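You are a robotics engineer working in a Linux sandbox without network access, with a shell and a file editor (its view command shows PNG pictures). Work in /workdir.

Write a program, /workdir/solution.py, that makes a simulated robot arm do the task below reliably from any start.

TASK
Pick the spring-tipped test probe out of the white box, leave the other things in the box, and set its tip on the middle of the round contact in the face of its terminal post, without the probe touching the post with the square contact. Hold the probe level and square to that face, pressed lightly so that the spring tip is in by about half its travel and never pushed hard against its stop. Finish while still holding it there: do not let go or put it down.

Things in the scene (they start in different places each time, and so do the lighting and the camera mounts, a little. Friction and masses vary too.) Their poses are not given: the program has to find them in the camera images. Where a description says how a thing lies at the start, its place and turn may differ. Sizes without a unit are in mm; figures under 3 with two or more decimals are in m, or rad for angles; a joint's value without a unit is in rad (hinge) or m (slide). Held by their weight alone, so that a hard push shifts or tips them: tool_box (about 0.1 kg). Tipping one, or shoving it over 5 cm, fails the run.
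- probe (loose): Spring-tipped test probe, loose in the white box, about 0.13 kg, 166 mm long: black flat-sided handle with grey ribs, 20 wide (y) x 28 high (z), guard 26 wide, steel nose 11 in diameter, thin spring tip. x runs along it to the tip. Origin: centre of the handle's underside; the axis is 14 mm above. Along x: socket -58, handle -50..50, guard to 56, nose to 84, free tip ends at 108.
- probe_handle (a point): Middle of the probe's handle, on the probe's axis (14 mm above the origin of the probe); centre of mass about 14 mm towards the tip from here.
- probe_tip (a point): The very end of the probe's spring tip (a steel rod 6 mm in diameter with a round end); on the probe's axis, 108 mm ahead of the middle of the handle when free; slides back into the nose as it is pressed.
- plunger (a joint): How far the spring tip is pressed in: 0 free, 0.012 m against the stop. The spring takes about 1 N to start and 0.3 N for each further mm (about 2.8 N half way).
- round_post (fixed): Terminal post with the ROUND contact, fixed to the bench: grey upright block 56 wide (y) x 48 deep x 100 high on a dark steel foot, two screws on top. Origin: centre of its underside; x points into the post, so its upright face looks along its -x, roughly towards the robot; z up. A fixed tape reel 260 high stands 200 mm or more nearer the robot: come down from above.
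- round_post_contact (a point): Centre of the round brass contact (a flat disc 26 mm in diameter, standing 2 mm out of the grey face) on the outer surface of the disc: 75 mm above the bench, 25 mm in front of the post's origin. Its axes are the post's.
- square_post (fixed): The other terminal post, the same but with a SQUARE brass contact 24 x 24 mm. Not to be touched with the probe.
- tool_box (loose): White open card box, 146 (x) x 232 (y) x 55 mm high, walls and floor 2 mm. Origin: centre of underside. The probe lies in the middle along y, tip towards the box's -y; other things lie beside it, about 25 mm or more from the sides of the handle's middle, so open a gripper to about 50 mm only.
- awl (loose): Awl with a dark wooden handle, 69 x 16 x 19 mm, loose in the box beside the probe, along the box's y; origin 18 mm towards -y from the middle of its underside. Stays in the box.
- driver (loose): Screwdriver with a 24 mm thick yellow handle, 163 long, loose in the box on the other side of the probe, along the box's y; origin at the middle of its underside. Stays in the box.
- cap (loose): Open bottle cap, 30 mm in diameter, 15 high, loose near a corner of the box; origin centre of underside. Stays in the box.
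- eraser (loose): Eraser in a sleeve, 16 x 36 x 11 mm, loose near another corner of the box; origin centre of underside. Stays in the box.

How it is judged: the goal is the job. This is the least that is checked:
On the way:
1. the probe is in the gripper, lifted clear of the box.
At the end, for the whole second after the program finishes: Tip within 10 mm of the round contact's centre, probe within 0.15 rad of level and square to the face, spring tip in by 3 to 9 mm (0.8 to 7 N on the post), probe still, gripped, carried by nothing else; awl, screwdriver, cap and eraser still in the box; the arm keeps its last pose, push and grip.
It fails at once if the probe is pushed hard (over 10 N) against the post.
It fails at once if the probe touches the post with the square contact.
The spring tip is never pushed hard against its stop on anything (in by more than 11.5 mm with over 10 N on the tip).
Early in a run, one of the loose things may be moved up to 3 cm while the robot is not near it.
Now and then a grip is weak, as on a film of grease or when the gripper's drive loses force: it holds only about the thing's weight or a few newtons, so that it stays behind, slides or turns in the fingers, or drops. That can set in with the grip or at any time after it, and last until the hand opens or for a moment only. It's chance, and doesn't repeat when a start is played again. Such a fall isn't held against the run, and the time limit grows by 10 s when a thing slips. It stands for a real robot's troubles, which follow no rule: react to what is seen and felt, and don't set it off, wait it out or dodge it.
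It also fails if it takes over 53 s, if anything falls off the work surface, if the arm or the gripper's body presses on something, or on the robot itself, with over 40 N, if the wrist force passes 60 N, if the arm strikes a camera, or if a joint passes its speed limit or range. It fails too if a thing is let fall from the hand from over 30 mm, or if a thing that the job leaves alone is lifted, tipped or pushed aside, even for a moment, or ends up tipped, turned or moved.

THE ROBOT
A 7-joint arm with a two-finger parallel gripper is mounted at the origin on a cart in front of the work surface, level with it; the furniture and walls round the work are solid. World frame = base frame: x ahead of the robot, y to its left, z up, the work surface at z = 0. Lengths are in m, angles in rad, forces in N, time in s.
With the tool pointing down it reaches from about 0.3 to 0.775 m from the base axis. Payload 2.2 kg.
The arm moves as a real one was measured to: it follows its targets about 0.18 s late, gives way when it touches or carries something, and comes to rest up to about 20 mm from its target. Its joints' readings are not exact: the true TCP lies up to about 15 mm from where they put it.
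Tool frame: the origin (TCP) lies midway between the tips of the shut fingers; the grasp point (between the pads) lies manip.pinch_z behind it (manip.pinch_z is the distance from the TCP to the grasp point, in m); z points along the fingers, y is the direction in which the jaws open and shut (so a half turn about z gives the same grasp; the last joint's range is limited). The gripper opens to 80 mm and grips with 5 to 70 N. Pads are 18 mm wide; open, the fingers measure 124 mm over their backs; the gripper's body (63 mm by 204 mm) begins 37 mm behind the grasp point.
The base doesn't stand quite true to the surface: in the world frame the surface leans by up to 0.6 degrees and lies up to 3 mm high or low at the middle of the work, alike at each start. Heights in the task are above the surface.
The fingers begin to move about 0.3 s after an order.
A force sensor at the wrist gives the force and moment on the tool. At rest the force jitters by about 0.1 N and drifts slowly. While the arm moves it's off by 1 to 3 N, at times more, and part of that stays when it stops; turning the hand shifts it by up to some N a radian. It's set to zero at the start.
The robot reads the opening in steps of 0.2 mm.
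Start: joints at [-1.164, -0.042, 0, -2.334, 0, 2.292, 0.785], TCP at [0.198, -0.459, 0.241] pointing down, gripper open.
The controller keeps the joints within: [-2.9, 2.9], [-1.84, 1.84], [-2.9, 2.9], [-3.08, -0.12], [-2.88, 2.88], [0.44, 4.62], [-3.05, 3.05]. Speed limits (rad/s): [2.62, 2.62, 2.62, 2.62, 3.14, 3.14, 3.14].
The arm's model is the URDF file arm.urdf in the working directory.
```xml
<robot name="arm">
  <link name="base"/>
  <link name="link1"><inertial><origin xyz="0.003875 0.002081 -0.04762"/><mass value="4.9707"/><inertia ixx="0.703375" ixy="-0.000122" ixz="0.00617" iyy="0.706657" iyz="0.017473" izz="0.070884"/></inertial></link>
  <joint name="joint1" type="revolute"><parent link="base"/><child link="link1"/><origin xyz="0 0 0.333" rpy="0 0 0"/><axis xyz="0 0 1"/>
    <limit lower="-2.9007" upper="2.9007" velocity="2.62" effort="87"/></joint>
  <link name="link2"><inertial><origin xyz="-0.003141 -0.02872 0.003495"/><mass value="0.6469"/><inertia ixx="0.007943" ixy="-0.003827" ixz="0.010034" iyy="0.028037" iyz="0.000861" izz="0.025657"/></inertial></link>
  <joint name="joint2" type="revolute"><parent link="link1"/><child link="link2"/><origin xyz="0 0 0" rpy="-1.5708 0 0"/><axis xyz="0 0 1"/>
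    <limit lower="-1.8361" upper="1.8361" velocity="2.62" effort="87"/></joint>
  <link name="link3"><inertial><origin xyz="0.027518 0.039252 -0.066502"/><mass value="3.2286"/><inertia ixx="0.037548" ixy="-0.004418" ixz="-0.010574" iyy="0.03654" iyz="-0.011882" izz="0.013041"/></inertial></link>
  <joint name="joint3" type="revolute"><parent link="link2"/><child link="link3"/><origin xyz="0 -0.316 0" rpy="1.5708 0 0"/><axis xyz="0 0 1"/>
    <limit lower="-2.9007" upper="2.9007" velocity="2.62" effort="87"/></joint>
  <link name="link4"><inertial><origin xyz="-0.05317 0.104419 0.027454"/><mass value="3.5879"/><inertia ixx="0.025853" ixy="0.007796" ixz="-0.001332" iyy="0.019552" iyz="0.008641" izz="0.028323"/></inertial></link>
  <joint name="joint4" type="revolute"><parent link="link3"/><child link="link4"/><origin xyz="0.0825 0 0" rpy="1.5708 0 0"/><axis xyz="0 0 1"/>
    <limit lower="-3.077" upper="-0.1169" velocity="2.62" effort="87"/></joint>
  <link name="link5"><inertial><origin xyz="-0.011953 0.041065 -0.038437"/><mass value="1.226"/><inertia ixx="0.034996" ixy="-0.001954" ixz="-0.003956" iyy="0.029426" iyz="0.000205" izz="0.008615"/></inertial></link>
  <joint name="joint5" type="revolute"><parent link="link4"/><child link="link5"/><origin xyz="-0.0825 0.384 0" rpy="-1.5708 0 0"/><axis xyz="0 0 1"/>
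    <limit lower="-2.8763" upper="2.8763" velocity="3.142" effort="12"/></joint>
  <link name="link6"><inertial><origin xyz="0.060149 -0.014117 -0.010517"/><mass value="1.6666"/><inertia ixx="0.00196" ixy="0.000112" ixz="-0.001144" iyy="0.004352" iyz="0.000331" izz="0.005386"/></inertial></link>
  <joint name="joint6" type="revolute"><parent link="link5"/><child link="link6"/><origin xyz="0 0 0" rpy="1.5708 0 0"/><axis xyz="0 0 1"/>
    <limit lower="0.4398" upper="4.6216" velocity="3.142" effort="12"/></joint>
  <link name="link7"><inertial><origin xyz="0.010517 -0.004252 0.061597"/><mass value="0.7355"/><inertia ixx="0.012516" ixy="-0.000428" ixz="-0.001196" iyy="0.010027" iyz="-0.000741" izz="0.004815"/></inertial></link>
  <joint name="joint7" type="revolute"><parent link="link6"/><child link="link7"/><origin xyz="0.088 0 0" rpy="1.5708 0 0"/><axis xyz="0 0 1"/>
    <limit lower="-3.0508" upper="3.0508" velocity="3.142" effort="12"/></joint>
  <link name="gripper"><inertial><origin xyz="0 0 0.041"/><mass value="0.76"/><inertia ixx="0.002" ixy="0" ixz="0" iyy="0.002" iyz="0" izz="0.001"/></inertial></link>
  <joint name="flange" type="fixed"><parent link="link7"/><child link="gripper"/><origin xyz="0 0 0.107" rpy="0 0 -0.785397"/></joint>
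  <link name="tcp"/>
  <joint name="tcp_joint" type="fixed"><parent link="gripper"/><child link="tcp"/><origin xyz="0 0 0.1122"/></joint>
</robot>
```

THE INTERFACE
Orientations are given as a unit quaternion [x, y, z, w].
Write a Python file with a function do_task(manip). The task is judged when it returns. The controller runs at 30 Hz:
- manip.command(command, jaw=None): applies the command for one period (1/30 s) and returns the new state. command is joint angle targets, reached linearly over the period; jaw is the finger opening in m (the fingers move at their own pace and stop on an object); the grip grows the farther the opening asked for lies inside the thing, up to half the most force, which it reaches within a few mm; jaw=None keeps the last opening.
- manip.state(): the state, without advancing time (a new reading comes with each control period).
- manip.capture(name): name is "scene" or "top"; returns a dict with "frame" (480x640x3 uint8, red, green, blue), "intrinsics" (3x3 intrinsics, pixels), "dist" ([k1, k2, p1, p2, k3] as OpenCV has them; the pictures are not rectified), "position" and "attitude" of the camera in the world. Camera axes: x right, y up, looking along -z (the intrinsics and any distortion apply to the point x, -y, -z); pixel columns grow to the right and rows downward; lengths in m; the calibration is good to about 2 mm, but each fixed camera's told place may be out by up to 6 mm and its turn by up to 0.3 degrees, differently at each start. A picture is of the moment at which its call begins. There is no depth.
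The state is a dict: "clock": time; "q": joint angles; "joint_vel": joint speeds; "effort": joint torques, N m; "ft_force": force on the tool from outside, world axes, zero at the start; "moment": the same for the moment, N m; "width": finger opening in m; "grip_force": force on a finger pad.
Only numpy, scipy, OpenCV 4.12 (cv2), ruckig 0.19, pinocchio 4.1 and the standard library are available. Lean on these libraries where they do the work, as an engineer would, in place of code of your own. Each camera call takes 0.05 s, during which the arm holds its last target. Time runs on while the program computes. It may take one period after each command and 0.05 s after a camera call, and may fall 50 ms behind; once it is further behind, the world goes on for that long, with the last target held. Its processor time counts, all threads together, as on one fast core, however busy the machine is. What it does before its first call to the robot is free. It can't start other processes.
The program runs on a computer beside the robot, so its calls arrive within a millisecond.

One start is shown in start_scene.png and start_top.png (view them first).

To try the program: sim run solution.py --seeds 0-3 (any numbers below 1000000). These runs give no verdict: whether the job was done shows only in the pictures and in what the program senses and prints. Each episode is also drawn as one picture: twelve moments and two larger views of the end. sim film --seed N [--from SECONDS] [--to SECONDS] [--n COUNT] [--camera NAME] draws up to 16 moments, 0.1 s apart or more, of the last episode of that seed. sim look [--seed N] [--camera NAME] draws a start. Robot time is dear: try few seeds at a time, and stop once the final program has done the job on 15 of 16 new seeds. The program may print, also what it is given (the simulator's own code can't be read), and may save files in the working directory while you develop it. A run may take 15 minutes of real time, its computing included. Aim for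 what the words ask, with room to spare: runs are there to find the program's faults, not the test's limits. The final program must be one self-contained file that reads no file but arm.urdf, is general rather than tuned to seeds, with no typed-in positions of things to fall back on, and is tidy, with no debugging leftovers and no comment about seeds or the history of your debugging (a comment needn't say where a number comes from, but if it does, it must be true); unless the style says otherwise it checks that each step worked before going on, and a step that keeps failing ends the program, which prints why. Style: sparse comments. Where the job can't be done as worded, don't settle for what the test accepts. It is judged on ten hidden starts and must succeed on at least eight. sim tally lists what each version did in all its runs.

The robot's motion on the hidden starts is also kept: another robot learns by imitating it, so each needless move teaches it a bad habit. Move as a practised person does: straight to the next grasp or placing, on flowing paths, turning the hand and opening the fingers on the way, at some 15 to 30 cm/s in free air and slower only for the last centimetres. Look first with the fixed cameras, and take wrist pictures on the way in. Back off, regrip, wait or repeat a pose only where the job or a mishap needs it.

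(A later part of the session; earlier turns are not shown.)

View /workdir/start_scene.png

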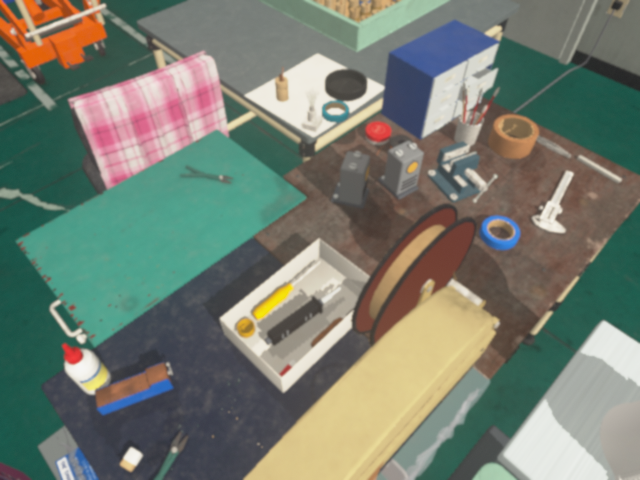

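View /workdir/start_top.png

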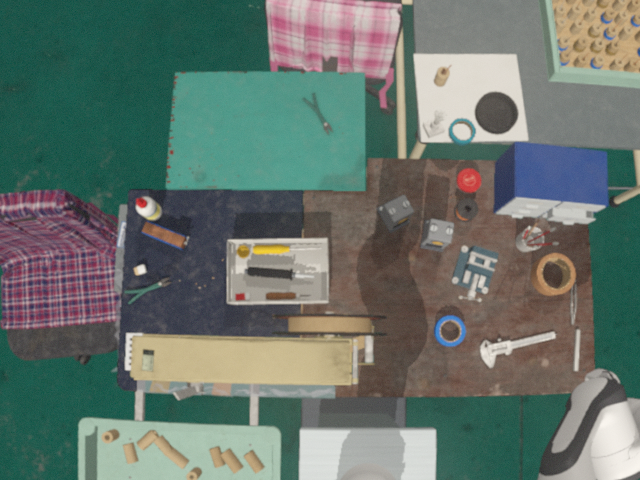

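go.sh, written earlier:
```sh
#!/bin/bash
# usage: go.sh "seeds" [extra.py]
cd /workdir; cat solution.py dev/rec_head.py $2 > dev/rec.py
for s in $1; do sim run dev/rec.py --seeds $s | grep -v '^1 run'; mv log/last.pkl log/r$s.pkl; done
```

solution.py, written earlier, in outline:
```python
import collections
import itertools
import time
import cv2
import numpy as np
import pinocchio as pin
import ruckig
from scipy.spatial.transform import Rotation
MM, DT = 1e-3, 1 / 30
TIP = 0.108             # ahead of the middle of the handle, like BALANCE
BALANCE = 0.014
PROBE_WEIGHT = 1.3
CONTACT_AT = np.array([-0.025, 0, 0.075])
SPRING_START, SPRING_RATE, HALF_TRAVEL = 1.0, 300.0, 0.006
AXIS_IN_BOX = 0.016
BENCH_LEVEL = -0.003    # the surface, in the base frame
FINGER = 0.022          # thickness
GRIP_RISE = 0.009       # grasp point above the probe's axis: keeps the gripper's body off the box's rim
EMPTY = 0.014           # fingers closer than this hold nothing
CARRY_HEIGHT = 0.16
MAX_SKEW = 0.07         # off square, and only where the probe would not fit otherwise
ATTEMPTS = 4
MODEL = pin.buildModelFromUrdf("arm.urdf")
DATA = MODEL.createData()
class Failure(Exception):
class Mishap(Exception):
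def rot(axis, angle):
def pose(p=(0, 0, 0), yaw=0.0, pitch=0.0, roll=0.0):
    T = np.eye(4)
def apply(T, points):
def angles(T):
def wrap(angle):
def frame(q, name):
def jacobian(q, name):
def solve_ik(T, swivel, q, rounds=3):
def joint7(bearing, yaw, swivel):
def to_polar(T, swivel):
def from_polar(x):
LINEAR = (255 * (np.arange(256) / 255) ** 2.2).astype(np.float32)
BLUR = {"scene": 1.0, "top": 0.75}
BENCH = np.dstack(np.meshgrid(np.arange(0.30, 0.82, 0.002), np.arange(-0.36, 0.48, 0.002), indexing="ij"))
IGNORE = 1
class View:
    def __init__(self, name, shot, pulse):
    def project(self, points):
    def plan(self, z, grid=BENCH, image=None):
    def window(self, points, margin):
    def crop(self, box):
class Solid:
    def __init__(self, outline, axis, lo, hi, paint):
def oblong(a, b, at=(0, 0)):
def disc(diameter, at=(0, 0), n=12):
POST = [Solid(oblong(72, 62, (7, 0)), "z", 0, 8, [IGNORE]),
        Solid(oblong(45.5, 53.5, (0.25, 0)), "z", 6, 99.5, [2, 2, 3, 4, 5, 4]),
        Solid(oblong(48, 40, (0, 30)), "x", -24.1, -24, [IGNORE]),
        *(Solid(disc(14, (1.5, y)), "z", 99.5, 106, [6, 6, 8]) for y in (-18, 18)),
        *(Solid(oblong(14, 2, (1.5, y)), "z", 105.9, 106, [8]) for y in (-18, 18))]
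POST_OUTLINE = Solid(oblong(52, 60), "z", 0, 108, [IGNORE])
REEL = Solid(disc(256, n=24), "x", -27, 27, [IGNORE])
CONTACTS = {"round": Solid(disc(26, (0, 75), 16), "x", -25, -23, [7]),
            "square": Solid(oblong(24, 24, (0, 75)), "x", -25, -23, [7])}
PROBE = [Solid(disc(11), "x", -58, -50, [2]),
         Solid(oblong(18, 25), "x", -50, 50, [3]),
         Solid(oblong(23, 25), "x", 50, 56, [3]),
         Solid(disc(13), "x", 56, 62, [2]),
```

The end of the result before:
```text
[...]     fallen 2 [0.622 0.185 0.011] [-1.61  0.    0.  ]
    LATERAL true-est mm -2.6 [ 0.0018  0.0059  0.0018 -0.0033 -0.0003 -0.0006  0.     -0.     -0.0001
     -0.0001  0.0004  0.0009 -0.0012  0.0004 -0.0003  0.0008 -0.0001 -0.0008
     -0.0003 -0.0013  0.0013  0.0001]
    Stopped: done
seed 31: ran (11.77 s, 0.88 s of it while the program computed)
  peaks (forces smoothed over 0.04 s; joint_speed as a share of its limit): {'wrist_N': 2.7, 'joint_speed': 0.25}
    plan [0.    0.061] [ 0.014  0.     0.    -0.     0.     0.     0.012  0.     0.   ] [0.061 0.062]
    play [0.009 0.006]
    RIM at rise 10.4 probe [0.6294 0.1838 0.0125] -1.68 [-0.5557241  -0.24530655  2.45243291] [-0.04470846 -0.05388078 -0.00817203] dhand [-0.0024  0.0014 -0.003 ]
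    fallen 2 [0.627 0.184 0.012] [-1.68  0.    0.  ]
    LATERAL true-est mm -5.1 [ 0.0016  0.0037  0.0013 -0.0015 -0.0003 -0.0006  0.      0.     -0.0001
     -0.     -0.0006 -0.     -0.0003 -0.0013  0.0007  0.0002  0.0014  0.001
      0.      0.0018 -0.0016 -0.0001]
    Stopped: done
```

```bash
cd /workdir && cat > dev/x_top.py <<'E'
def _approach(j):
    a=j.arm;w=j.way;j.aside=0.
    a.tick();j.travel(j.grasp_pose(),w.pick_swivel,j.rise());a.jaw=0.0
    j.run(a.end()-.75);j.look('top');j.run(a.end()-.55);j.look('scene')
    d=j.aim(j.grasp_pose(),w.pick_swivel,0.03,start=a.end()-.35,speed=.18);j.run(d.end+.4,.12)
    j.tare=j.weigh(3)[0];m0=a.state['moment']
    d=j.aim(j.grasp_pose(),w.pick_swivel,0.005,speed=.012)
    while a.now<d.end:
        z=a.hand()[2,3];a.tick()
        if a.state['ft_force'][2]-j.tare[2]>2.2: break
    print('TOP: true-est %.1f'%(22.8-1e3*(z-j.probe()[2,3])),a.manip.pinch_z,'probe',j.probe()[:3,3].round(4),a.state['ft_force']-j.tare,a.state['moment']-m0,'dhand',(a.hand()-frame(a.state['q'],'tcp')@a.tool)[:3,3].round(4))
    a.stop_here();a.add(only(2,.004));j.run(a.end())
    raise Failure('done')
Job.approach=_approach
E
dev/go.sh "0 3" dev/x_top.py | grep -v -E "bow|drawn|printed|recheck|search"; ls -t dev log
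```

```text
seed 0: ran (8.0 s, 0.42 s of it while the program computed)
  peaks (forces smoothed over 0.04 s; joint_speed as a share of its limit): {'wrist_N': 2.27, 'joint_speed': 0.21}
    plan [0.5   0.037] [ 0.014  0.     3.142 -0.     0.     0.     0.012  0.     0.   ] [0.037 0.039]
    TOP: true-est -7.2 0.0088 probe [0.5593 0.2971 0.0121] [-0.98819967 -1.04884665  3.38757992] [-0.21287705  0.17485331 -0.01980437] dhand [-0.0026  0.0005 -0.0027]
    Stopped: done
seed 3: ran (7.83 s, 0.38 s of it while the program computed)
  peaks (forces smoothed over 0.04 s; joint_speed as a share of its limit): {'wrist_N': 1.9, 'joint_speed': 0.24}
    plan [0.   0.01] [ 0.014  0.     0.    -0.     0.     0.     0.012  0.     0.   ] [0.058 0.01 ]
    TOP: true-est -4.1 0.0088 probe [0.6208 0.1848 0.0132] [-0.67789659 -1.0087285   2.88368199] [-0.17868367  0.1071413   0.00474242] dhand [-0.0038  0.001  -0.005 ]
    Stopped: done
log:
r3.pkl
r0.pkl
r31.pkl
r8.pkl
r40.pkl
r1.pkl
r11.pkl
r9.pkl
r7.pkl
r5.pkl
r2.pkl
rc10.pkl
first10.pkl
layouts.pkl
ex.pkl

dev:
rec.py
x_top.py
x_rim.py
bx.py
hub.py
sol_ctx1.py
x_one.py
sh.py
rec_head.py
x_check.py
batch2.py
batch.py
m.py
ed.py
off.py
cal.py
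x_cal.py
pl.py
go.sh
feas.py
sur.py
arm.py
t1.py
mklooks.py
vis.py
t4.py
t2.py
t3.py
lib.py
explore.py
grab.py
```

```bash
cd /workdir && cat dev/batch.py dev/batch2.py dev/x_cal.py; ls -la log
```

```text
import sys;sys.path.insert(0,'.');sys.path.insert(0,'dev')
import solution as S,pickle,numpy as np
from scipy.optimize import least_squares
from scipy.sparse import lil_matrix
from multiprocessing import Pool
np.set_printoptions(suppress=True,linewidth=200,precision=2)
def prep(name):
    R=pickle.load(open('log/r%s.pkl'%name,'rb'));log=R['log'];T=np.array([l[2]['clock'] for l in log]);Q=np.array([l[2]['q'] for l in log])
    class F:
        pinch_z=.0088
        def state(s): return log[0][2]
    j=S.Job(F());it=iter(R['shots']);j.arm.capture=lambda n:(S.View(n,next(it)[2],lambda:0),0);obs=[]
    add=j.survey.add_point
    def ap(n,sg,*a,**k):
        for v,p in sg.items(): obs.append((n,v,v.project(p),None,None))
        return add(n,sg,*a,**k)
    j.survey.add_point=ap;j.find_things();x0={n:j.survey.get(n).copy() for n in('round','square','probe')}
    g=[l[2] for l in log if l[2]['grip_force']>25 and l[2]['width']>.015];gq=g[1]['q'] if g and name!='c10' else None;tg=g[1]['clock'] if gq is not None else 99
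    flip=0
    for (n,st,c),ev in list(zip(R['shots'],R['ev']))[2:]:
        v=S.View(n,c,lambda:0);sv=S.Survey();sv.x=ev['x'];k=np.searchsorted(T,st['clock']-1e-6);vel=(Q[min(k+1,len(T)-1)]-Q[k-1])/(T[min(k+1,len(T)-1)]-T[k-1]);vel=st['joint_vel']
        uv=S.find_cap(v,sv.as_seen(v,S.frame(st['q']+(ev['x'][:7] if name!='c10' else 0),'link6')@S.CAP) if name!='c10' else S.frame(st['q'],'link6')@S.CAP,14)
        if uv is not None: obs.append(('cap',v,uv,st['q'],vel))
        if n=='scene' and 'held' in ev:
            flip=np.pi*(ev['held'][0,0]<0);j.survey.x=ev['x'];j.survey.slots=R['slots'];Tp=sv.as_seen(v,j.arm.hand(st['q'])@ev['held']);hid=j.hidden(v,st);ol=S.apply(Tp,S.PROBE_REAR);u,w=v.project(ol).astype(int).T
            if Tp[2,3]>.03 and hid[w,u].mean()<=.15:
                px=v.R[:,:2]*np.linalg.norm(v.p-Tp[:3,3])/v.K[0,0]
                sh,_=S.fit(v,v.window(ol,12),lambda x:S.probe_parts(v,S.pose(px@x)@Tp),np.zeros(2),[.6,.6],hid);obs.append(('rear',v,v.project(S.apply(Tp,(-.04,0,0)))+sh,st['q'],vel))
    touch=[]
    if gq is not None:
        M=np.array([l[2]['moment'] for l in log]);ev=R['ev'][-1];P=np.array([S.apply(np.linalg.inv(ev['round']),S.apply(S.frame(l[2]['q']+ev['x'][:7],'tcp')@ev['tool']@ev['held'],(.108,0,0))) for l in log]);V=np.gradient(P,T,axis=0)
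        for kind,sel,thr in((0,(abs(P[:,2]-.075)<.004)&(abs(P[:,0]+.024)<.007)&(V[:,0]>.005),.085),(2,(abs(P[:,1])<.004)&(P[:,0]>-.014)&(P[:,2]<.109)&(V[:,2]<-.002),.06),(1,(P[:,0]>-.014)&(P[:,2]<.089)&(abs(P[:,1])<.037)&(V[:,1]*P[:,1]<0),.06)):
            for k in np.flatnonzero(sel):
                if T[k]>tg and np.linalg.norm(M[k+1]-M[k-6:k-1].mean(0))>thr: touch.append((kind,Q[k],np.sign(P[k,1])));break
    for o in obs:o[1].pulse=None;o[1].image=None
    return dict(name=name,obs=[o for o in obs if o[0]!='reel'],x0=x0,turns=j.turns,gq=gq,flip=flip,touch=touch,tool=j.arm.tool)
names=sys.argv[1:];D=Pool(4).map(prep,names)
sig=np.r_[[.005]*7,[.003]*12,[.02,.02,.0015]*3,.0007,.0007,.01];N=len(sig)
gs=np.r_[.003,.003,.003,.02,[.4]*8,.4,.4,.002];G=len(gs)
def run_res(d,x,g,detail=False):
    r=[];pt={n:d['x0'][n]*[1,1,0]+[0,0,z]+x[19+3*i:22+3*i]+[0,0,g[14]] for i,(n,z) in enumerate((('round',.09),('square',.09),('probe',.016)))}
    hand=lambda q:S.frame(q+x[:7],'tcp')@d['tool']
    if d['gq'] is not None:
        f=S.pose(yaw=d['flip']);T=np.linalg.inv(hand(d['gq'])@f)@S.pose(pt['probe'])@d['turns']['probe'];held=f@S.pose((T[0,3]+x[28],0,T[2,3]+x[29]),pitch=x[30]-np.arcsin(T[2,0]))
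    for n,v,uv,q,vel in d['obs']:
        b=0;top=v.name=='top'
        if n=='cap': p=S.apply(S.frame(q+x[:7]-g[3]*vel,'link6'),S.CAP[:3,3]+g[:3]);s=.35+.3*np.linalg.norm(vel)
        elif n=='rear': p=S.apply(hand(q-g[3]*vel)@held,(-.04,0,0));s=.6+.3*np.linalg.norm(vel);b=g[12:14]
        else: p=pt[n];s=.25;k=4+4*(n=='probe')+2*top;b=g[k:k+2]
        c=x[13:19] if top else x[7:13];e=uv-b-v.project(p+c[:3]+np.cross(c[3:],p-v.p));r+=list(e/s)
    tt=[]
    for kind,q,side in d['touch']:
        p=S.apply(np.linalg.inv(S.pose(pt['round'])@d['turns']['round']@S.pose((0,0,-.09))),S.apply(hand(q)@held,(.108 if kind==0 else .1,0,0)))
        tt.append((p[kind]-[-.025,side*.031,.103][kind])*1e3)
    if detail: return np.array(tt),np.std(r)
    return np.r_[r,np.array(tt)/.6*USE,x/sig]
def solve(use,glob):
    global USE;USE=use
    f=lambda z:np.concatenate([run_res(d,z[G+N*i:G+N*i+N]*sig,z[:G]*gs*glob) for i,d in enumerate(D)]+[z[:G]])
    z=np.zeros(G+N*len(D));n=[len(run_res(d,0*sig,0*gs)) for d in D];sp=lil_matrix((sum(n)+G,len(z)));sp[:,:G]=1;a=0
    for i,k in enumerate(n): sp[a:a+k,G+N*i:G+N*i+N]=1;a+=k
    from scipy.optimize._numdiff import approx_derivative
    for it in range(4):
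        r=f(z);J=approx_derivative(f,z,method='2-point',abs_step=1e-3,sparsity=sp.tocsr()).toarray();w=1/(1+(r/2.5)**2);H=J.T@(J*w[:,None]);z-=np.linalg.solve(H,J.T@(w*r))
    g=z[:G]*gs*glob;print('cap',g[:3]*1e3,'lag ms',g[3]*1e3,'post s/t',g[4:8],'probe s/t',g[8:12],'rear',g[12:14],'table',g[14]*1e3,'\n sd',np.sqrt(np.diag(np.linalg.inv(H)))[:4]*gs[:4]*1e3)
    for i,d in enumerate(D):x=z[G+N*i:G+N*i+N]*sig;print(d['name'],[k for k,_,_ in d['touch']],*run_res(d,x,g,True),x[:7]*1e3,x[28:]*1e3)
solve(0,0*gs);solve(0,gs>0);solve(1,gs>0);solve(1,np.r_[1,1,1,1,np.zeros(10),1])
import sys;sys.path.insert(0,'.');sys.path.insert(0,'dev')
import solution as S,pickle,numpy as np
from scipy.optimize import least_squares
from scipy.sparse import lil_matrix
from multiprocessing import Pool
np.set_printoptions(suppress=True,linewidth=200,precision=2)
def prep(name):
    R=pickle.load(open('log/r%s.pkl'%name,'rb'));log=R['log'];T=np.array([l[2]['clock'] for l in log]);Q=np.array([l[2]['q'] for l in log])
    class F:
        pinch_z=.0088
        def state(s): return log[0][2]
    j=S.Job(F());it=iter(R['shots']);j.arm.capture=lambda n:(S.View(n,next(it)[2],lambda:0),0);obs=[]
    add=j.survey.add_point
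    def ap(n,sg,*a,**k):
        for v,p in sg.items(): obs.append((n,v,v.project(p),None,None))
        return add(n,sg,*a,**k)
    j.survey.add_point=ap;j.find_things();x0={n:j.survey.get(n).copy() for n in('round','square','probe')}
    g=[l[2] for l in log if l[2]['grip_force']>25 and l[2]['width']>.015];gq=g[1]['q'] if g and name!='c10' else None;tg=g[1]['clock'] if gq is not None else 99
    flip=0
    for (n,st,c),ev in list(zip(R['shots'],R['ev']))[2:]:
        v=S.View(n,c,lambda:0);sv=S.Survey();sv.x=ev['x'];k=np.searchsorted(T,st['clock']-1e-6);vel=(Q[min(k+1,len(T)-1)]-Q[k-1])/(T[min(k+1,len(T)-1)]-T[k-1]);vel=st['joint_vel']
        uv=S.find_cap(v,sv.as_seen(v,S.frame(st['q']+(ev['x'][:7] if name!='c10' else 0),'link6')@S.CAP) if name!='c10' else S.frame(st['q'],'link6')@S.CAP,14)
        if uv is not None: obs.append(('cap',v,uv,st['q'],vel))
        if n=='scene' and 'held' in ev:
            flip=np.pi*(ev['held'][0,0]<0);j.survey.x=ev['x'];j.survey.slots=R['slots'];Tp=sv.as_seen(v,j.arm.hand(st['q'])@ev['held']);hid=j.hidden(v,st);ol=S.apply(Tp,S.PROBE_REAR);u,w=v.project(ol).astype(int).T
            if Tp[2,3]>.03 and hid[w,u].mean()<=.15:
                px=v.R[:,:2]*np.linalg.norm(v.p-Tp[:3,3])/v.K[0,0]
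                sh,_=S.fit(v,v.window(ol,12),lambda x:S.probe_parts(v,S.pose(px@x)@Tp),np.zeros(2),[.6,.6],hid);obs.append(('rear',v,v.project(S.apply(Tp,(-.04,0,0)))+sh,st['q'],vel))
    touch=[]
    if gq is not None:
        M=np.array([l[2]['moment'] for l in log]);ev=R['ev'][-1];P=np.array([S.apply(np.linalg.inv(ev['round']),S.apply(S.frame(l[2]['q']+ev['x'][:7],'tcp')@ev['tool']@ev['held'],(.108,0,0))) for l in log]);V=np.gradient(P,T,axis=0)
        for kind,sel,thr in((0,(abs(P[:,2]-.075)<.004)&(abs(P[:,0]+.024)<.007)&(V[:,0]>.005),.085),(2,(abs(P[:,1])<.004)&(P[:,0]>-.014)&(P[:,2]<.109)&(V[:,2]<-.002),.06),(1,(P[:,0]>-.014)&(P[:,2]<.089)&(abs(P[:,1])<.037)&(V[:,1]*P[:,1]<0),.06)):
            for k in np.flatnonzero(sel):
                if T[k]>tg and np.linalg.norm(M[k+1]-M[k-6:k-1].mean(0))>thr: touch.append((kind,Q[k],np.sign(P[k,1])));break
    for o in obs:o[1].pulse=None;o[1].image=None
    return dict(name=name,obs=[o for o in obs if o[0]!='reel'],x0=x0,turns=j.turns,gq=gq,flip=flip,touch=touch,tool=j.arm.tool)
names=sys.argv[1:];D=Pool(4).map(prep,names)
sig=np.r_[[.005]*7,[.003]*12,[.02,.02,.0015]*3,.0007,.0007,.01];N=len(sig)
gs=np.r_[.003,.003,.003,.02,[.4]*8,.4,.4,.002];G=len(gs)
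def run_res(d,x,g,detail=False):
    r=[];pt={n:d['x0'][n]*[1,1,0]+[0,0,z]+x[19+3*i:22+3*i]+[0,0,g[14]] for i,(n,z) in enumerate((('round',.09),('square',.09),('probe',.016)))}
    hand=lambda q:S.frame(q+x[:7],'tcp')@d['tool']
    if d['gq'] is not None:
        f=S.pose(yaw=d['flip']);T=np.linalg.inv(hand(d['gq'])@f)@S.pose(pt['probe'])@d['turns']['probe'];held=f@S.pose((T[0,3]+x[28],0,T[2,3]+x[29]),pitch=x[30]-np.arcsin(T[2,0]))
    for n,v,uv,q,vel in d['obs']:
        b=0;top=v.name=='top'
        if n=='cap': p=S.apply(S.frame(q+x[:7]-g[3]*vel,'link6'),S.CAP[:3,3]+g[:3]);s=.35+.3*np.linalg.norm(vel)
        elif n=='rear': p=S.apply(hand(q-g[3]*vel)@held,(-.04,0,0));s=.6+.3*np.linalg.norm(vel);b=g[12:14]
        else: p=pt[n];s=.25;k=4+4*(n=='probe')+2*top;b=g[k:k+2]
        c=x[13:19] if top else x[7:13];e=uv-b-v.project(p+c[:3]+np.cross(c[3:],p-v.p));r+=list(e/s)
    tt=[]
    for kind,q,side in d['touch']:
        p=S.apply(np.linalg.inv(S.pose(pt['round'])@d['turns']['round']@S.pose((0,0,-.09))),S.apply(hand(q)@held,(.108 if kind==0 else .1,0,0)))
        tt.append((p[kind]-[-.025,side*.031,.103][kind])*1e3)
    if detail: return np.array(tt),np.std(r)
    return np.r_[r,np.array(tt)/.6*USE,x/sig]
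def solve(use,glob,g0=0):
    global USE;USE=use
    f=lambda z:np.concatenate([run_res(d,z[G+N*i:G+N*i+N]*sig,z[:G]*gs*glob+g0) for i,d in enumerate(D)]+[z[:G]])
    z=np.zeros(G+N*len(D));n=[len(run_res(d,0*sig,0*gs)) for d in D];sp=lil_matrix((sum(n)+G,len(z)));sp[:,:G]=1;a=0
    for i,k in enumerate(n): sp[a:a+k,G+N*i:G+N*i+N]=1;a+=k
    from scipy.optimize._numdiff import approx_derivative
    for it in range(4):
        r=f(z);J=approx_derivative(f,z,method='2-point',abs_step=1e-3,sparsity=sp.tocsr()).toarray();w=1/(1+(r/2.5)**2);H=J.T@(J*w[:,None]);z-=np.linalg.solve(H,J.T@(w*r))
    g=z[:G]*gs*glob+g0;print('cap',g[:3]*1e3,'lag ms',g[3]*1e3,'post s/t',g[4:8],'probe s/t',g[8:12],'rear',g[12:14],'table',g[14]*1e3,'\n sd',np.sqrt(np.diag(np.linalg.inv(H)))[:4]*gs[:4]*1e3)
    for i,d in enumerate(D):x=z[G+N*i:G+N*i+N]*sig;print(d['name'],[k for k,_,_ in d['touch']],*run_res(d,x,g,True),x[:7]*1e3,x[28:]*1e3)

mk=lambda cap,tb,pb=(0,0):np.r_[np.array(cap)*1e-3,.002,0,0,pb,np.zeros(6),tb]
solve(0,0*gs,mk((.5,-1.3,1.3),-.0035));solve(0,0*gs,mk((1.,-1.3,1.8),-.003));solve(0,0*gs,mk((.5,-1.3,1.3),-.0035,(-.3,.4)))
def _do(m):
    j=Job(m);a=j.arm;j.find_things();j.wind=0;a.jaw=0.0
    def go(p,yaw,pitch,roll,sw,**k):
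        s=j.aim(pose(p,yaw,pitch,roll),sw,**k);j.run(s.end+.1);j.run(a.now+.15,.01)
    go((.56,-.12,.2),0,0,0,0)
    for p,pi,ro,sw in [((.56,-.12,.17),.5,0,0),((.56,-.1,.17),-.45,0,0),((.6,0,.2),0,.45,0),((.6,0,.2),0,-.45,0),((.6,0,.16),0,0,-1),((.6,0,.16),0,0,.8),((.62,.2,.13),.5,0,0),((.68,.2,.12),-.4,0,0),((.58,.25,.09),0,0,0)]:
        go(p,0,pi,ro,sw)
    for name in('round','square'):
        p=j.survey.place(name);T=j.post(name);top=apply(T,(-.008,0,0))
        go((*a.hand()[:2,3],.16),0,0,0,0) if name=='square' else 0
        go((top[0],top[1],.16),0,0,0,0);go((top[0],top[1],.13),0,0,0,0)
        f0=a.state['ft_force'][2];a.add(only(2,-.04),speed=.012)
        while a.state['ft_force'][2]-f0<3 and a.now<a.end(): a.tick()
        print('touch',name,a.now,frame(a.state['q'],'tcp')[:3,3],a.hand()[:3,3],p);a.halt();j.run(a.now+.3,.01)
    go((*a.hand()[:2,3],.16),0,0,0,0)
total 335484
drwxr-xr-x 2 agent agent     4096 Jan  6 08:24 .
drwxr-xr-x 7 agent agent     4096 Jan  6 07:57 ..
-rw-r--r-- 1 agent agent 16861628 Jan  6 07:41 ex.pkl
-rw-r--r-- 1 agent agent 43602887 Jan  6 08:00 first10.pkl
-rw-r--r-- 1 agent agent    49907 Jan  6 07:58 layouts.pkl
-rw-r--r-- 1 agent agent 12131837 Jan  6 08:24 r0.pkl
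-rw-r--r-- 1 agent agent 20569483 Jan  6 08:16 r1.pkl
-rw-r--r-- 1 agent agent 25449547 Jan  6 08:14 r11.pkl
-rw-r--r-- 1 agent agent 24554859 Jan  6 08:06 r2.pkl
-rw-r--r-- 1 agent agent 12128625 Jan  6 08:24 r3.pkl
-rw-r--r-- 1 agent agent 13132619 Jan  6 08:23 r31.pkl
-rw-r--r-- 1 agent agent 50689140 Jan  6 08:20 r40.pkl
-rw-r--r-- 1 agent agent 25499350 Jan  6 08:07 r5.pkl
-rw-r--r-- 1 agent agent 23627327 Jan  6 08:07 r7.pkl
-rw-r--r-- 1 agent agent 14064126 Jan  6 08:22 r8.pkl
-rw-r--r-- 1 agent agent 23640978 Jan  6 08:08 r9.pkl
-rw-r--r-- 1 agent agent 37493005 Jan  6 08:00 rc10.pkl
```

```bash
cd /workdir && cat > dev/batch3.py <<'E'
import sys;sys.path.insert(0,'.');sys.path.insert(0,'dev')
import solution as S,pickle,numpy as np,cv2,os
from scipy.sparse import lil_matrix
from multiprocessing import Pool
from scipy.optimize._numdiff import approx_derivative
np.set_printoptions(suppress=True,linewidth=200,precision=2)
def prep(name):
    R=pickle.load(open('log/r%s.pkl'%name,'rb'));tmax={'40':5.3,'1':9}.get(name,99);log=[l for l in R['log'] if l[2]['clock']<tmax];T=np.array([l[2]['clock'] for l in log]);Q=np.array([l[2]['q'] for l in log])
    for n,st,c in R['shots']:
        if c['frame'].ndim<3:c['frame']=cv2.imdecode(c['frame'],1)
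    class F:
        pinch_z=.0088
        def state(s): return log[0][2]
    j=S.Job(F());it=iter(R['shots']);j.arm.capture=lambda n:(S.View(n,next(it)[2],lambda:0),0);obs=[]
    add=j.survey.add_point
    def ap(n,sg,*a,**k):
        for v,p in sg.items(): obs.append((n,v,v.project(p),None,None))
        return add(n,sg,*a,**k)
    j.survey.add_point=ap;j.find_things();x0={n:j.survey.get(n).copy() for n in('round','square','probe')}
    g=[l[2] for l in log if l[2]['grip_force']>25 and l[2]['width']>.015];gq=g[1]['q'] if g and name not in('c10','8','31','1') else None;tg=g[1]['clock'] if gq is not None else 99
    flip=0;touch=[]
    if name in('8','31'):
        v=S.View('top',R['shots'][-1][2],lambda:0);T0=j.first_probe[j.first['top']];s=(np.linalg.inv(T0)@S.fit_probe(v,T0)@S.pose((.014,0,0)))[1,3];touch.append((5,g[1]['q'],s))
    Fz=np.array([l[2]['ft_force'][2] for l in log]);Z=np.array([S.frame(q,'tcp')[2,3] for q in Q])
    if name in('0','3','8','31','40','c10'):
        k=-99
        for i in np.flatnonzero(Z<(.115 if name=='c10' else .04)):
            if i>k+40 and i+1<len(Z) and Fz[i+1]-Fz[i-6:i-1].mean()>2.2 and Z[i]<Z[i-3] and (name!='c10' or Z[i-3]-Z[i]<.002 and Z[i]>.095):
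                touch.append((3 if name in('0','3') else 6+len(touch) if name=='c10' else 4,Q[i],.04*(name=='40')));k=i
                if name!='c10':break
    for (n,st,c),ev in list(zip(R['shots'],R['ev']))[2:]:
        if st['clock']>tmax:break
        v=S.View(n,c,lambda:0);sv=S.Survey();sv.x=ev['x'];vel=st['joint_vel']
        uv=S.find_cap(v,sv.as_seen(v,S.frame(st['q']+ev['x'][:7],'link6')@S.CAP) if name!='c10' else S.frame(st['q'],'link6')@S.CAP,14)
        if uv is not None: obs.append(('cap',v,uv,st['q'],vel))
        if n=='scene' and 'held' in ev and gq is not None:
            flip=np.pi*(ev['held'][0,0]<0);j.survey.x=ev['x'];j.survey.slots=R['slots'];Tp=sv.as_seen(v,j.arm.hand(st['q'])@ev['held']);ol=S.apply(Tp,S.PROBE_REAR);hid=j.hidden(v,st,ol.mean(0));u,w=v.project(ol).astype(int).T
            if Tp[2,3]>.03 and hid[w,u].mean()<=.15:
                px=v.R[:,:2]*np.linalg.norm(v.p-Tp[:3,3])/v.K[0,0]
                sh,_=S.fit(v,v.window(ol,12),lambda x:S.probe_parts(v,S.pose(px@x)@Tp),np.zeros(2),[.6,.6],hid);obs.append(('rear',v,v.project(S.apply(Tp,(-.04,0,0)))+sh,st['q'],vel))
    if gq is not None:
        M=np.array([l[2]['moment'] for l in log]);ev=R['ev'][-1];P=np.array([S.apply(np.linalg.inv(ev['round']),S.apply(S.frame(l[2]['q']+ev['x'][:7],'tcp')@ev['tool']@ev['held'],(.108,0,0))) for l in log]);V=np.gradient(P,T,axis=0)
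        for kind,sel,thr in((0,(abs(P[:,2]-.075)<.004)&(abs(P[:,0]+.024)<.007)&(V[:,0]>.005),.085),(2,(abs(P[:,1])<.004)&(P[:,0]>-.014)&(P[:,2]<.109)&(V[:,2]<-.002),.06),(1,(P[:,0]>-.014)&(P[:,2]<.089)&(abs(P[:,1])<.037)&(V[:,1]*P[:,1]<0),.06)):
            for k in np.flatnonzero(sel):
                if T[k]>tg and np.linalg.norm(M[k+1]-M[k-6:k-1].mean(0))>thr: touch.append((kind,Q[k],np.sign(P[k,1])));break
    for o in obs:o[1].pulse=None;o[1].image=None
    return dict(name=name,obs=[o for o in obs if o[0]!='reel'],x0=x0,turns=j.turns,gq=gq,flip=flip,touch=touch,tool=j.arm.tool)
if not os.path.exists('log/D3.pkl'): pickle.dump(Pool(4).map(prep,'0 3 8 31 40 1 11 9 7 5 2 c10'.split()),open('log/D3.pkl','wb'))
D=pickle.load(open('log/D3.pkl','rb'))
grav=lambda q:S.pin.computeGeneralizedGravity(S.MODEL,S.DATA,q).copy()
def run_res(d,x,g,detail=False):
    r=[];lev=lambda p:g[14]+g[15]*(p[0]-.6)+g[16]*(p[1]-.1)
    pt={n:d['x0'][n]*[1,1,0]+[0,0,z+lev(d['x0'][n])]+x[19+3*i:22+3*i] for i,(n,z) in enumerate((('round',.09),('square',.09),('probe',.016)))}
    tq=lambda q:q+x[:7]+g[17:24]-(grav(q)*np.repeat(g[25:27],[4,3]) if gs[25] else 0)
    hand=lambda q:S.frame(tq(q),'tcp')@d['tool']
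    PT=S.pose(pt['probe'])@d['turns']['probe']
    if d['gq'] is not None:
        f=S.pose(yaw=d['flip']);T=np.linalg.inv(hand(d['gq'])@f)@PT;held=f@S.pose((T[0,3]+x[28],0,T[2,3]+x[29]),x[31],x[30]-np.arcsin(T[2,0]))
    kinds=[]
    for n,v,uv,q,vel in d['obs']:
        b=0;top=v.name=='top'
        if n=='cap': p=S.apply(S.frame(tq(q)-g[3]*vel,'link6'),S.CAP[:3,3]+g[:3]);s=.35+.3*np.linalg.norm(vel);b=g[27:29]*top
        elif n=='rear': p=S.apply(hand(q-g[3]*vel)@held,(-.04,0,0));s=.6+.3*np.linalg.norm(vel);b=g[12:14]
        else: p=pt[n];s=.25;k=4+4*(n=='probe')+2*top;b=g[k:k+2]
        c=x[13:19] if top else x[7:13];e=uv-b-v.project(p+c[:3]+np.cross(c[3:],p-v.p));r+=list(e/s)
    tt=[]
    for kind,q,side in d['touch']:
        if kind<3:
            p=S.apply(np.linalg.inv(S.pose(pt['round'])@d['turns']['round']@S.pose((0,0,-.09))),S.apply(hand(q)@held,(.108 if kind==0 else .1,0,0)))
            tt.append((p[kind]-[-.025,side*.031,.103][kind])*1e3)
        elif kind>5: tt.append(1e3*(hand(q)[2,3]-pt[('round','square')[kind-6]][2]-.0188)*0)
        else:
            p=S.apply(np.linalg.inv(PT),hand(q)[:3,3]);tt.append(1e3*[p[2]-.0228,p[2]-.002-.073*side-g[24],p[1]-side][kind-3])
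    if detail: return np.array(tt),round(np.std(r),2)
    return np.r_[r,np.array(tt)/.6*USE,x/sig]
def solve(use,sq,sag=0,bias=.4,g0=None,label=''):
    global USE,sig,gs;USE=use
    sig=np.r_[[sq]*7,[.003]*12,[.02,.02,.0005]*3,.0007,.0007,.01,.012];N=len(sig)
    gs=np.r_[.003,.003,.003,.02,[bias+1e-9]*10,.003,.007,.007,[.008]*7,.002,sag,3*sag,bias+1e-9,bias+1e-9];G=len(gs)
    f=lambda z:np.concatenate([run_res(d,z[G+N*i:G+N*i+N]*sig,z[:G]*gs) for i,d in enumerate(D)]+[z[:G]])
    z=np.zeros(G+N*len(D));n=[len(run_res(d,0*sig,0*gs)) for d in D];sp=lil_matrix((sum(n)+G,len(z)));sp[:,:G]=1;a=0
    for i,k in enumerate(n): sp[a:a+k,G+N*i:G+N*i+N]=1;a+=k
    for it in range(4):
        r=f(z);J=approx_derivative(f,z,method='2-point',abs_step=1e-3,sparsity=sp.tocsr()).toarray();w=1/(1+(r/2.5)**2);H=J.T@(J*w[:,None]);z-=np.linalg.solve(H,J.T@(w*r))
    r=f(z);g=z[:G]*gs;sd=np.sqrt(np.diag(np.linalg.inv(H)))[:G]*gs
    o='== use %s sq %s sag %s bias %s  -2logL %.1f'%(use,sq,sag,bias,(6.25*np.log1p((r/2.5)**2)).sum()+np.linalg.slogdet(H)[1])
    o+='\n cap %s lag %.1f post %s probe %s rear %s captop %s bench %s rim %.1f sag %s\n dq %s sd %s'%(g[:3]*1e3,g[3]*1e3,g[4:8],g[8:12],g[12:14],g[27:29],g[14:17]*1e3,g[24]*1e3,g[25:27]*1e3,g[17:24]*1e3,sd[17:24]*1e3)
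    for i,d in enumerate(D):x=z[G+N*i:G+N*i+N]*sig;o+='\n   %s %s %s %s %s %s'%(d['name'],[k for k,_,_ in d['touch']],*run_res(d,x,g,True),x[:7]*1e3,x[28:]*1e3)
    return o
if __name__=='__main__':
    for o in Pool(4).starmap(solve,eval(sys.argv[1])): print(o)
E
OMP_NUM_THREADS=1 python3 dev/batch3.py "[(1,.004),(1,.0015),(1,.0005),(1,.0001),(1,.0005,.0002),(1,.0005,0,0)]"
```

```text
== use 1 sq 0.004 sag 0 bias 0.4  -2logL 1271.0
 cap [-2.02  1.57 -1.9 ] lag 2.4 post [-0.23  0.28 -0.15  0.09] probe [0.33 0.13 0.27 0.13] rear [-0.27 -0.  ] captop [-0.   -0.21] bench [-1.16 -1.39  5.78] rim 3.5 sag [0. 0.]
 dq [ -0.78   1.69   8.47  -9.24  13.58 -12.82   0.29] sd [2.71 1.94 2.74 2.15 6.04 3.94 6.44]
   0 [3] [0.21] 0.26 [-0.25  0.1   0.22 -0.64 -0.01  0.47  0.  ] [0. 0. 0. 0.]
   3 [3] [-0.07] 0.22 [-0.09  1.97  0.7  -0.61 -0.   -0.13  0.  ] [0. 0. 0. 0.]
   8 [5] [-0.08] 0.23 [-0.84  1.88 -1.35  1.08  0.13  0.17  0.  ] [0. 0. 0. 0.]
   31 [5] [0.41] 0.25 [ 0.18 -0.59  0.76  0.35  0.99 -4.24  0.  ] [0. 0. 0. 0.]
   40 [4] [0.24] 0.6 [ 0.12 -1.15 -0.17  0.49 -0.39  0.03  0.  ] [0. 0. 0. 0.]
   1 [] [] 0.39 [ 0.98 -1.07  0.73 -1.36 -0.73 -0.35  0.  ] [0. 0. 0. 0.]
   11 [0, 1] [-0.03 -1.67] 0.83 [ 0.5  -1.5   2.45 -1.06  1.42  1.05 -2.31] [-0.02  0.1   1.05 21.84]
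   9 [0, 1] [-0.14  0.  ] 0.4 [ 0.05 -0.96 -0.06  0.02  1.69  0.19  1.3 ] [-0.14 -0.29 -2.13 -6.62]
   7 [0, 1] [-0.06  0.08] 0.35 [ 0.32 -0.73 -0.36 -1.01 -0.55  1.48  0.27] [ 0.04  0.11  0.85 -3.06]
   5 [0, 1] [0.08 0.05] 0.3 [-0.29  0.99 -0.4  -1.53 -0.65  1.08  0.65] [-0.12  0.12  1.04 -4.65]
   2 [0, 1] [ 0.2  -0.13] 0.49 [ 0.54  0.32 -0.14  0.38  0.51 -0.95  0.09] [-0.44  0.04  0.45  1.69]
   c10 [6, 7] [0. 0.] 0.44 [-1.44  1.23 -0.48  2.    0.02 -1.66  0.  ] [0. 0. 0. 0.]
== use 1 sq 0.0015 sag 0 bias 0.4  -2logL 1242.8
 cap [-2.15  1.6  -1.99] lag 2.3 post [-0.25  0.3  -0.12  0.06] probe [0.3  0.18 0.26 0.13] rear [-0.28  0.03] captop [-0.02 -0.18] bench [-1.13 -0.74  5.73] rim 2.8 sag [0. 0.]
 dq [ -0.99   2.43   8.74  -8.42  15.69 -14.13   0.51] sd [2.36 1.47 2.37 1.56 5.9  3.57 6.38]
   0 [3] [0.19] 0.26 [-0.04 -0.01  0.03 -0.1  -0.    0.07  0.  ] [0. 0. 0. 0.]
   3 [3] [0.05] 0.24 [ 0.06  1.18  0.16 -0.57 -0.01 -0.12  0.  ] [0. 0. 0. 0.]
   8 [5] [-0.17] 0.24 [-0.38  0.46 -0.44  0.09  0.06  0.12  0.  ] [0. 0. 0. 0.]
   31 [5] [0.74] 0.26 [ 0.11 -0.22  0.23  0.05  0.18 -0.74  0.  ] [0. 0. 0. 0.]
   40 [4] [0.21] 0.62 [ 0.02 -0.53 -0.09  0.28 -0.06  0.05  0.  ] [0. 0. 0. 0.]
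   1 [] [] 0.4 [ 0.34 -0.26  0.27 -0.16 -0.13 -0.02  0.  ] [0. 0. 0. 0.]
   11 [0, 1] [-0.11 -2.39] 0.84 [ 0.45 -0.68  0.84  0.18  0.28  0.44 -0.32] [ 0.08  0.03  0.47 21.6 ]
   9 [0, 1] [-0.13 -0.02] 0.4 [-0.08 -0.57 -0.03  0.21  0.37  0.15  0.2 ] [-0.15 -0.36 -2.63 -6.53]
   7 [0, 1] [-0.08  0.09] 0.35 [ 0.05 -0.25 -0.07 -0.1  -0.07  0.29  0.04] [ 0.03  0.13  0.96 -3.4 ]
   5 [0, 1] [0.1 0.1] 0.31 [-0.14  0.67 -0.25 -0.64 -0.22  0.02  0.1 ] [-0.12  0.21  1.71 -6.33]
   2 [0, 1] [ 0.21 -0.13] 0.5 [ 0.12  0.06 -0.04 -0.04 -0.02 -0.29 -0.01] [-0.47  0.02  0.36  2.64]
   c10 [6, 7] [0. 0.] 0.46 [-0.56  0.33 -0.34  0.52 -0.01 -0.31  0.  ] [0. 0. 0. 0.]
== use 1 sq 0.0005 sag 0 bias 0.4  -2logL 1235.7
 cap [-2.24  1.7  -2.01] lag 2.3 post [-0.25  0.36 -0.1   0.06] probe [0.27 0.2  0.25 0.12] rear [-0.3   0.04] captop [-0.03 -0.17] bench [-0.94  0.11  5.42] rim 2.3 sag [0. 0.]
 dq [ -0.96   2.75   8.77  -8.15  16.67 -14.93   0.46] sd [2.28 1.35 2.28 1.39 5.84 3.45 6.37]
   0 [3] [0.07] 0.25 [-0.01 -0.05  0.    0.02  0.    0.01  0.  ] [0. 0. 0. 0.]
   3 [3] [0.28] 0.27 [ 0.01  0.29  0.02 -0.15 -0.   -0.03  0.  ] [0. 0. 0. 0.]
   8 [5] [-0.19] 0.24 [-0.06  0.06 -0.06  0.    0.01  0.02  0.  ] [0. 0. 0. 0.]
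   31 [5] [0.81] 0.27 [ 0.02 -0.03  0.03  0.01  0.02 -0.08  0.  ] [0. 0. 0. 0.]
   40 [4] [0.18] 0.64 [ 0.   -0.09 -0.01  0.05 -0.01  0.01  0.  ] [0. 0. 0. 0.]
   1 [] [] 0.4 [ 0.05 -0.04  0.04 -0.01 -0.02 -0.    0.  ] [0. 0. 0. 0.]
   11 [0, 1] [-0.16 -2.75] 0.85 [ 0.09 -0.14  0.14  0.07  0.04  0.08 -0.04] [ 0.19 -0.02  0.03 20.54]
   9 [0, 1] [-0.14 -0.04] 0.41 [-0.01 -0.12 -0.    0.06  0.06  0.03  0.02] [-0.13 -0.41 -2.99 -6.55]
   7 [0, 1] [-0.09  0.07] 0.35 [ 0.01 -0.05 -0.01 -0.   -0.01  0.04  0.  ] [ 0.03  0.13  0.95 -3.06]
   5 [0, 1] [0.17 0.14] 0.31 [-0.03  0.15 -0.05 -0.13 -0.04 -0.03  0.01] [-0.17  0.27  2.24 -7.27]
   2 [0, 1] [ 0.22 -0.13] 0.51 [ 0.01  0.01 -0.01 -0.02 -0.01 -0.04 -0.  ] [-0.49  0.02  0.32  3.24]
   c10 [6, 7] [0. 0.] 0.47 [-0.09  0.04 -0.06  0.06  0.   -0.04  0.  ] [0. 0. 0. 0.]
== use 1 sq 0.0001 sag 0 bias 0.4  -2logL 1235.1
 cap [-2.26  1.73 -2.01] lag 2.3 post [-0.25  0.38 -0.09  0.06] probe [0.26 0.2  0.24 0.12] rear [-0.31  0.04] captop [-0.04 -0.16] bench [-0.89  0.37  5.26] rim 2.2 sag [0. 0.]
 dq [ -0.94   2.81   8.77  -8.11  16.85 -15.1    0.45] sd [2.27 1.33 2.27 1.37 5.83 3.42 6.37]
   0 [3] [0.02] 0.25 [-0. -0.  0.  0.  0.  0.  0.] [0. 0. 0. 0.]
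   3 [3] [0.37] 0.28 [ 0.    0.01  0.   -0.01 -0.   -0.    0.  ] [0. 0. 0. 0.]
   8 [5] [-0.19] 0.24 [-0.  0. -0.  0.  0.  0.  0.] [0. 0. 0. 0.]
   31 [5] [0.82] 0.27 [ 0. -0.  0.  0.  0. -0.  0.] [0. 0. 0. 0.]
   40 [4] [0.17] 0.65 [ 0. -0. -0.  0. -0.  0.  0.] [0. 0. 0. 0.]
   1 [] [] 0.4 [ 0. -0.  0. -0. -0. -0.  0.] [0. 0. 0. 0.]
   11 [0, 1] [-0.18 -2.83] 0.85 [ 0.   -0.01  0.01  0.    0.    0.   -0.  ] [ 0.21 -0.03 -0.08 20.26]
   9 [0, 1] [-0.14 -0.05] 0.41 [-0.   -0.01  0.    0.    0.    0.    0.  ] [-0.12 -0.42 -3.06 -6.56]
   7 [0, 1] [-0.09  0.07] 0.35 [ 0. -0. -0.  0. -0.  0.  0.] [ 0.03  0.13  0.95 -2.95]
   5 [0, 1] [0.18 0.15] 0.32 [-0.    0.01 -0.   -0.01 -0.   -0.    0.  ] [-0.18  0.29  2.37 -7.49]
   2 [0, 1] [ 0.23 -0.13] 0.51 [ 0.  0. -0. -0. -0. -0. -0.] [-0.5   0.01  0.32  3.37]
   c10 [6, 7] [0. 0.] 0.47 [-0.  0. -0.  0.  0. -0.  0.] [0. 0. 0. 0.]
== use 1 sq 0.0005 sag 0.0002 bias 0.4  -2logL 1234.3
 cap [-1.82  1.67 -2.15] lag 2.3 post [-0.23  0.32 -0.09  0.06] probe [0.3  0.17 0.24 0.09] rear [-0.3   0.04] captop [-0.06 -0.14] bench [-0.95 -0.59  4.63] rim 2.4 sag [0.12 0.11]
 dq [ -2.    -3.39   9.58  -7.99  16.42 -12.55   0.34] sd [2.35 3.19 2.33 1.39 5.84 3.71 6.37]
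   0 [3] [0.08] 0.25 [-0.   -0.05  0.    0.02 -0.    0.01  0.  ] [0. 0. 0. 0.]
   3 [3] [0.21] 0.26 [ 0.02  0.23  0.02 -0.12 -0.   -0.03  0.  ] [0. 0. 0. 0.]
   8 [5] [-0.21] 0.24 [-0.05  0.04 -0.05  0.02  0.01  0.02  0.  ] [0. 0. 0. 0.]
   31 [5] [0.78] 0.26 [ 0.03 -0.05  0.04  0.02  0.02 -0.08  0.  ] [0. 0. 0. 0.]
   40 [4] [0.18] 0.61 [ 0.   -0.08 -0.02  0.05 -0.01  0.01  0.  ] [0. 0. 0. 0.]
   1 [] [] 0.4 [ 0.05 -0.05  0.04  0.   -0.02  0.    0.  ] [0. 0. 0. 0.]
   11 [0, 1] [-0.16 -2.85] 0.83 [ 0.08 -0.15  0.13  0.07  0.04  0.08 -0.03] [ 0.18 -0.06 -0.27 19.8 ]
   9 [0, 1] [-0.1  -0.04] 0.39 [-0.02 -0.07 -0.02  0.03  0.04  0.02  0.02] [-0.16 -0.35 -2.51 -6.26]
   7 [0, 1] [-0.08  0.11] 0.35 [-0.   -0.01 -0.01 -0.02 -0.01  0.03  0.01] [ 0.04  0.14  1.06 -4.06]
   5 [0, 1] [0.15 0.18] 0.32 [-0.04  0.15 -0.05 -0.14 -0.04 -0.03  0.01] [-0.15  0.25  1.98 -8.01]
   2 [0, 1] [ 0.23 -0.17] 0.52 [ 0.01  0.03 -0.   -0.02  0.   -0.03 -0.  ] [-0.52  0.01  0.31  3.95]
   c10 [6, 7] [0. 0.] 0.49 [-0.08 -0.02 -0.06  0.07  0.01 -0.03  0.  ] [0. 0. 0. 0.]
== use 1 sq 0.0005 sag 0 bias 0  -2logL 1231.4
 cap [-2.3   1.97 -2.28] lag 2.4 post [-0.  0.  0.  0.] probe [ 0.  0.  0. -0.] rear [-0. -0.] captop [-0. -0.] bench [-1.51 -0.91  6.53] rim 2.5 sag [0. 0.]
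 dq [ -0.61   3.23   8.54  -8.09  19.37 -15.23   0.78] sd [2.23 1.28 2.21 1.34 5.28 3.12 6.2 ]
   0 [3] [0.1] 0.28 [-0.01 -0.05  0.    0.01 -0.    0.01  0.  ] [0. 0. 0. 0.]
   3 [3] [0.41] 0.27 [ 0.01  0.31  0.02 -0.17 -0.   -0.04  0.  ] [0. 0. 0. 0.]
   8 [5] [-0.05] 0.24 [-0.06  0.05 -0.06 -0.    0.01 -0.01  0.  ] [0. 0. 0. 0.]
   31 [5] [0.96] 0.29 [ 0.02 -0.05  0.04  0.01  0.02 -0.09  0.  ] [0. 0. 0. 0.]
   40 [4] [0.19] 0.65 [ 0.01 -0.09 -0.01  0.05 -0.01  0.01  0.  ] [0. 0. 0. 0.]
   1 [] [] 0.41 [ 0.05 -0.05  0.04 -0.01 -0.02 -0.    0.  ] [0. 0. 0. 0.]
   11 [0, 1] [-0.07 -3.36] 0.85 [ 0.09 -0.14  0.13  0.07  0.03  0.07 -0.03] [ 0.06  0.05  0.67 18.7 ]
   9 [0, 1] [-0.05 -0.09] 0.4 [-0.01 -0.11 -0.01  0.07  0.05  0.05  0.02] [-0.2  -0.21 -1.38 -4.88]
   7 [0, 1] [-0.02 -0.04] 0.37 [ 0.   -0.05 -0.02  0.   -0.    0.04  0.  ] [-0.18  0.22  1.83 -1.18]
   5 [0, 1] [0.23 0.03] 0.34 [-0.03  0.15 -0.05 -0.12 -0.04 -0.03  0.01] [-0.43  0.37  3.11 -5.06]
   2 [0, 1] [ 0.29 -0.22] 0.56 [ 0.01  0.02  0.   -0.01  0.   -0.02 -0.  ] [-0.78  0.14  1.44  4.73]
   c10 [6, 7] [0. 0.] 0.49 [-0.09  0.03 -0.06  0.06 -0.   -0.05  0.  ] [0. 0. 0. 0.]
```

```bash
cd /workdir && sed -i 's/\[.008\]\*7,.002/[.014]*7,.002/; s/.0007,.0007,.01,.012\]/.0007,.0007,.01,.012]/; s/Fz\[i-6:i-1\].mean()>2.2/Fz[i-6:i-1].mean()>(1.9 if name in("8","31") else 2.2)/; s/(.115 if name==.c10. else .04)/(.115 if name=="c10" else .02 if name in("8","31") else .04)/' dev/batch3.py && rm log/D3.pkl && OMP_NUM_THREADS=1 python3 dev/batch3.py "[(1,.0003,0,.2),(1,.0003,0,0)]"
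```

```text
== use 1 sq 0.0003 sag 0 bias 0.2  -2logL 1234.5
 cap [-2.39  1.78 -2.8 ] lag 2.3 post [-0.12  0.11 -0.01  0.06] probe [0.09 0.08 0.13 0.02] rear [-0.13 -0.05] captop [-0.08 -0.08] bench [-1.09 -0.62  6.76] rim 2.1 sag [0. 0.]
 dq [ -1.52   2.73   9.38  -7.94  23.31 -16.62  -1.9 ] sd [2.33 1.33 2.3  1.38 6.54 3.35 8.47]
   0 [3] [-0.04] 0.26 [-0.   -0.04  0.    0.02  0.    0.01  0.  ] [0. 0. 0. 0.]
   3 [3] [0.37] 0.27 [ 0.01  0.12  0.01 -0.06 -0.   -0.01  0.  ] [0. 0. 0. 0.]
   8 [5, 4] [-0.15 -0.03] 0.24 [-0.02  0.02 -0.02  0.    0.    0.    0.  ] [0. 0. 0. 0.]
   31 [5] [0.77] 0.27 [ 0.01 -0.01  0.01  0.    0.01 -0.03  0.  ] [0. 0. 0. 0.]
   40 [4] [0.2] 0.64 [ 0.   -0.03 -0.01  0.02 -0.    0.    0.  ] [0. 0. 0. 0.]
   1 [] [] 0.41 [ 0.02 -0.02  0.01 -0.   -0.01  0.    0.  ] [0. 0. 0. 0.]
   11 [0, 1] [-0.15 -3.24] 0.85 [ 0.03 -0.05  0.05  0.03  0.01  0.03 -0.01] [ 0.15  0.02  0.4  19.05]
   9 [0, 1] [-0.11 -0.06] 0.4 [-0.   -0.04 -0.    0.02  0.02  0.01  0.01] [-0.16 -0.25 -1.75 -4.8 ]
   7 [0, 1] [-0.08  0.01] 0.35 [ 0.   -0.02 -0.    0.   -0.    0.02  0.  ] [-0.05  0.19  1.51 -1.75]
   5 [0, 1] [0.19 0.1 ] 0.32 [-0.01  0.06 -0.02 -0.05 -0.02 -0.01  0.  ] [-0.28  0.36  2.91 -6.36]
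   2 [0, 1] [ 0.21 -0.18] 0.54 [ 0.    0.01 -0.   -0.01 -0.   -0.01 -0.  ] [-0.62  0.06  0.7   4.97]
   c10 [6, 7] [0. 0.] 0.46 [-0.03  0.01 -0.02  0.02 -0.   -0.02  0.  ] [0. 0. 0. 0.]
== use 1 sq 0.0003 sag 0 bias 0  -2logL 1233.3
 cap [-2.43  1.96 -2.83] lag 2.3 post [-0.  0.  0.  0.] probe [ 0.  0.  0. -0.] rear [-0. -0.] captop [-0. -0.] bench [-1.34 -0.89  6.74] rim 2.2 sag [0. 0.]
 dq [ -1.14   3.01   9.08  -7.94  23.26 -16.58  -0.76] sd [2.3  1.28 2.26 1.35 6.1  3.23 8.26]
   0 [3] [0.01] 0.28 [-0.   -0.03  0.    0.01  0.    0.01  0.  ] [0. 0. 0. 0.]
   3 [3] [0.44] 0.28 [ 0.01  0.12  0.01 -0.07 -0.   -0.01  0.  ] [0. 0. 0. 0.]
   8 [5, 4] [-0.1  -0.04] 0.24 [-0.02  0.01 -0.02  0.    0.    0.    0.  ] [0. 0. 0. 0.]
   31 [5] [0.82] 0.29 [ 0.01 -0.02  0.01  0.01  0.01 -0.03  0.  ] [0. 0. 0. 0.]
   40 [4] [0.21] 0.65 [ 0.   -0.03 -0.    0.02 -0.    0.    0.  ] [0. 0. 0. 0.]
   1 [] [] 0.41 [ 0.02 -0.02  0.01 -0.   -0.01  0.    0.  ] [0. 0. 0. 0.]
   11 [0, 1] [-0.09 -3.52] 0.85 [ 0.03 -0.05  0.05  0.03  0.01  0.03 -0.01] [ 0.1   0.07  0.89 18.34]
   9 [0, 1] [-0.05 -0.08] 0.4 [-0.   -0.03 -0.    0.02  0.01  0.02  0.01] [-0.19 -0.12 -0.73 -4.12]
   7 [0, 1] [-0.03 -0.05] 0.36 [ 0.   -0.02 -0.01  0.   -0.    0.02  0.  ] [-0.15  0.26  2.11 -0.95]
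   5 [0, 1] [0.23 0.05] 0.34 [-0.01  0.06 -0.02 -0.05 -0.02 -0.01  0.  ] [-0.39  0.43  3.51 -5.35]
   2 [0, 1] [ 0.26 -0.22] 0.57 [ 0.    0.01 -0.   -0.   -0.   -0.01 -0.  ] [-0.74  0.15  1.53  5.43]
   c10 [6, 7] [0. 0.] 0.48 [-0.03  0.01 -0.02  0.02  0.   -0.02  0.  ] [0. 0. 0. 0.]
```

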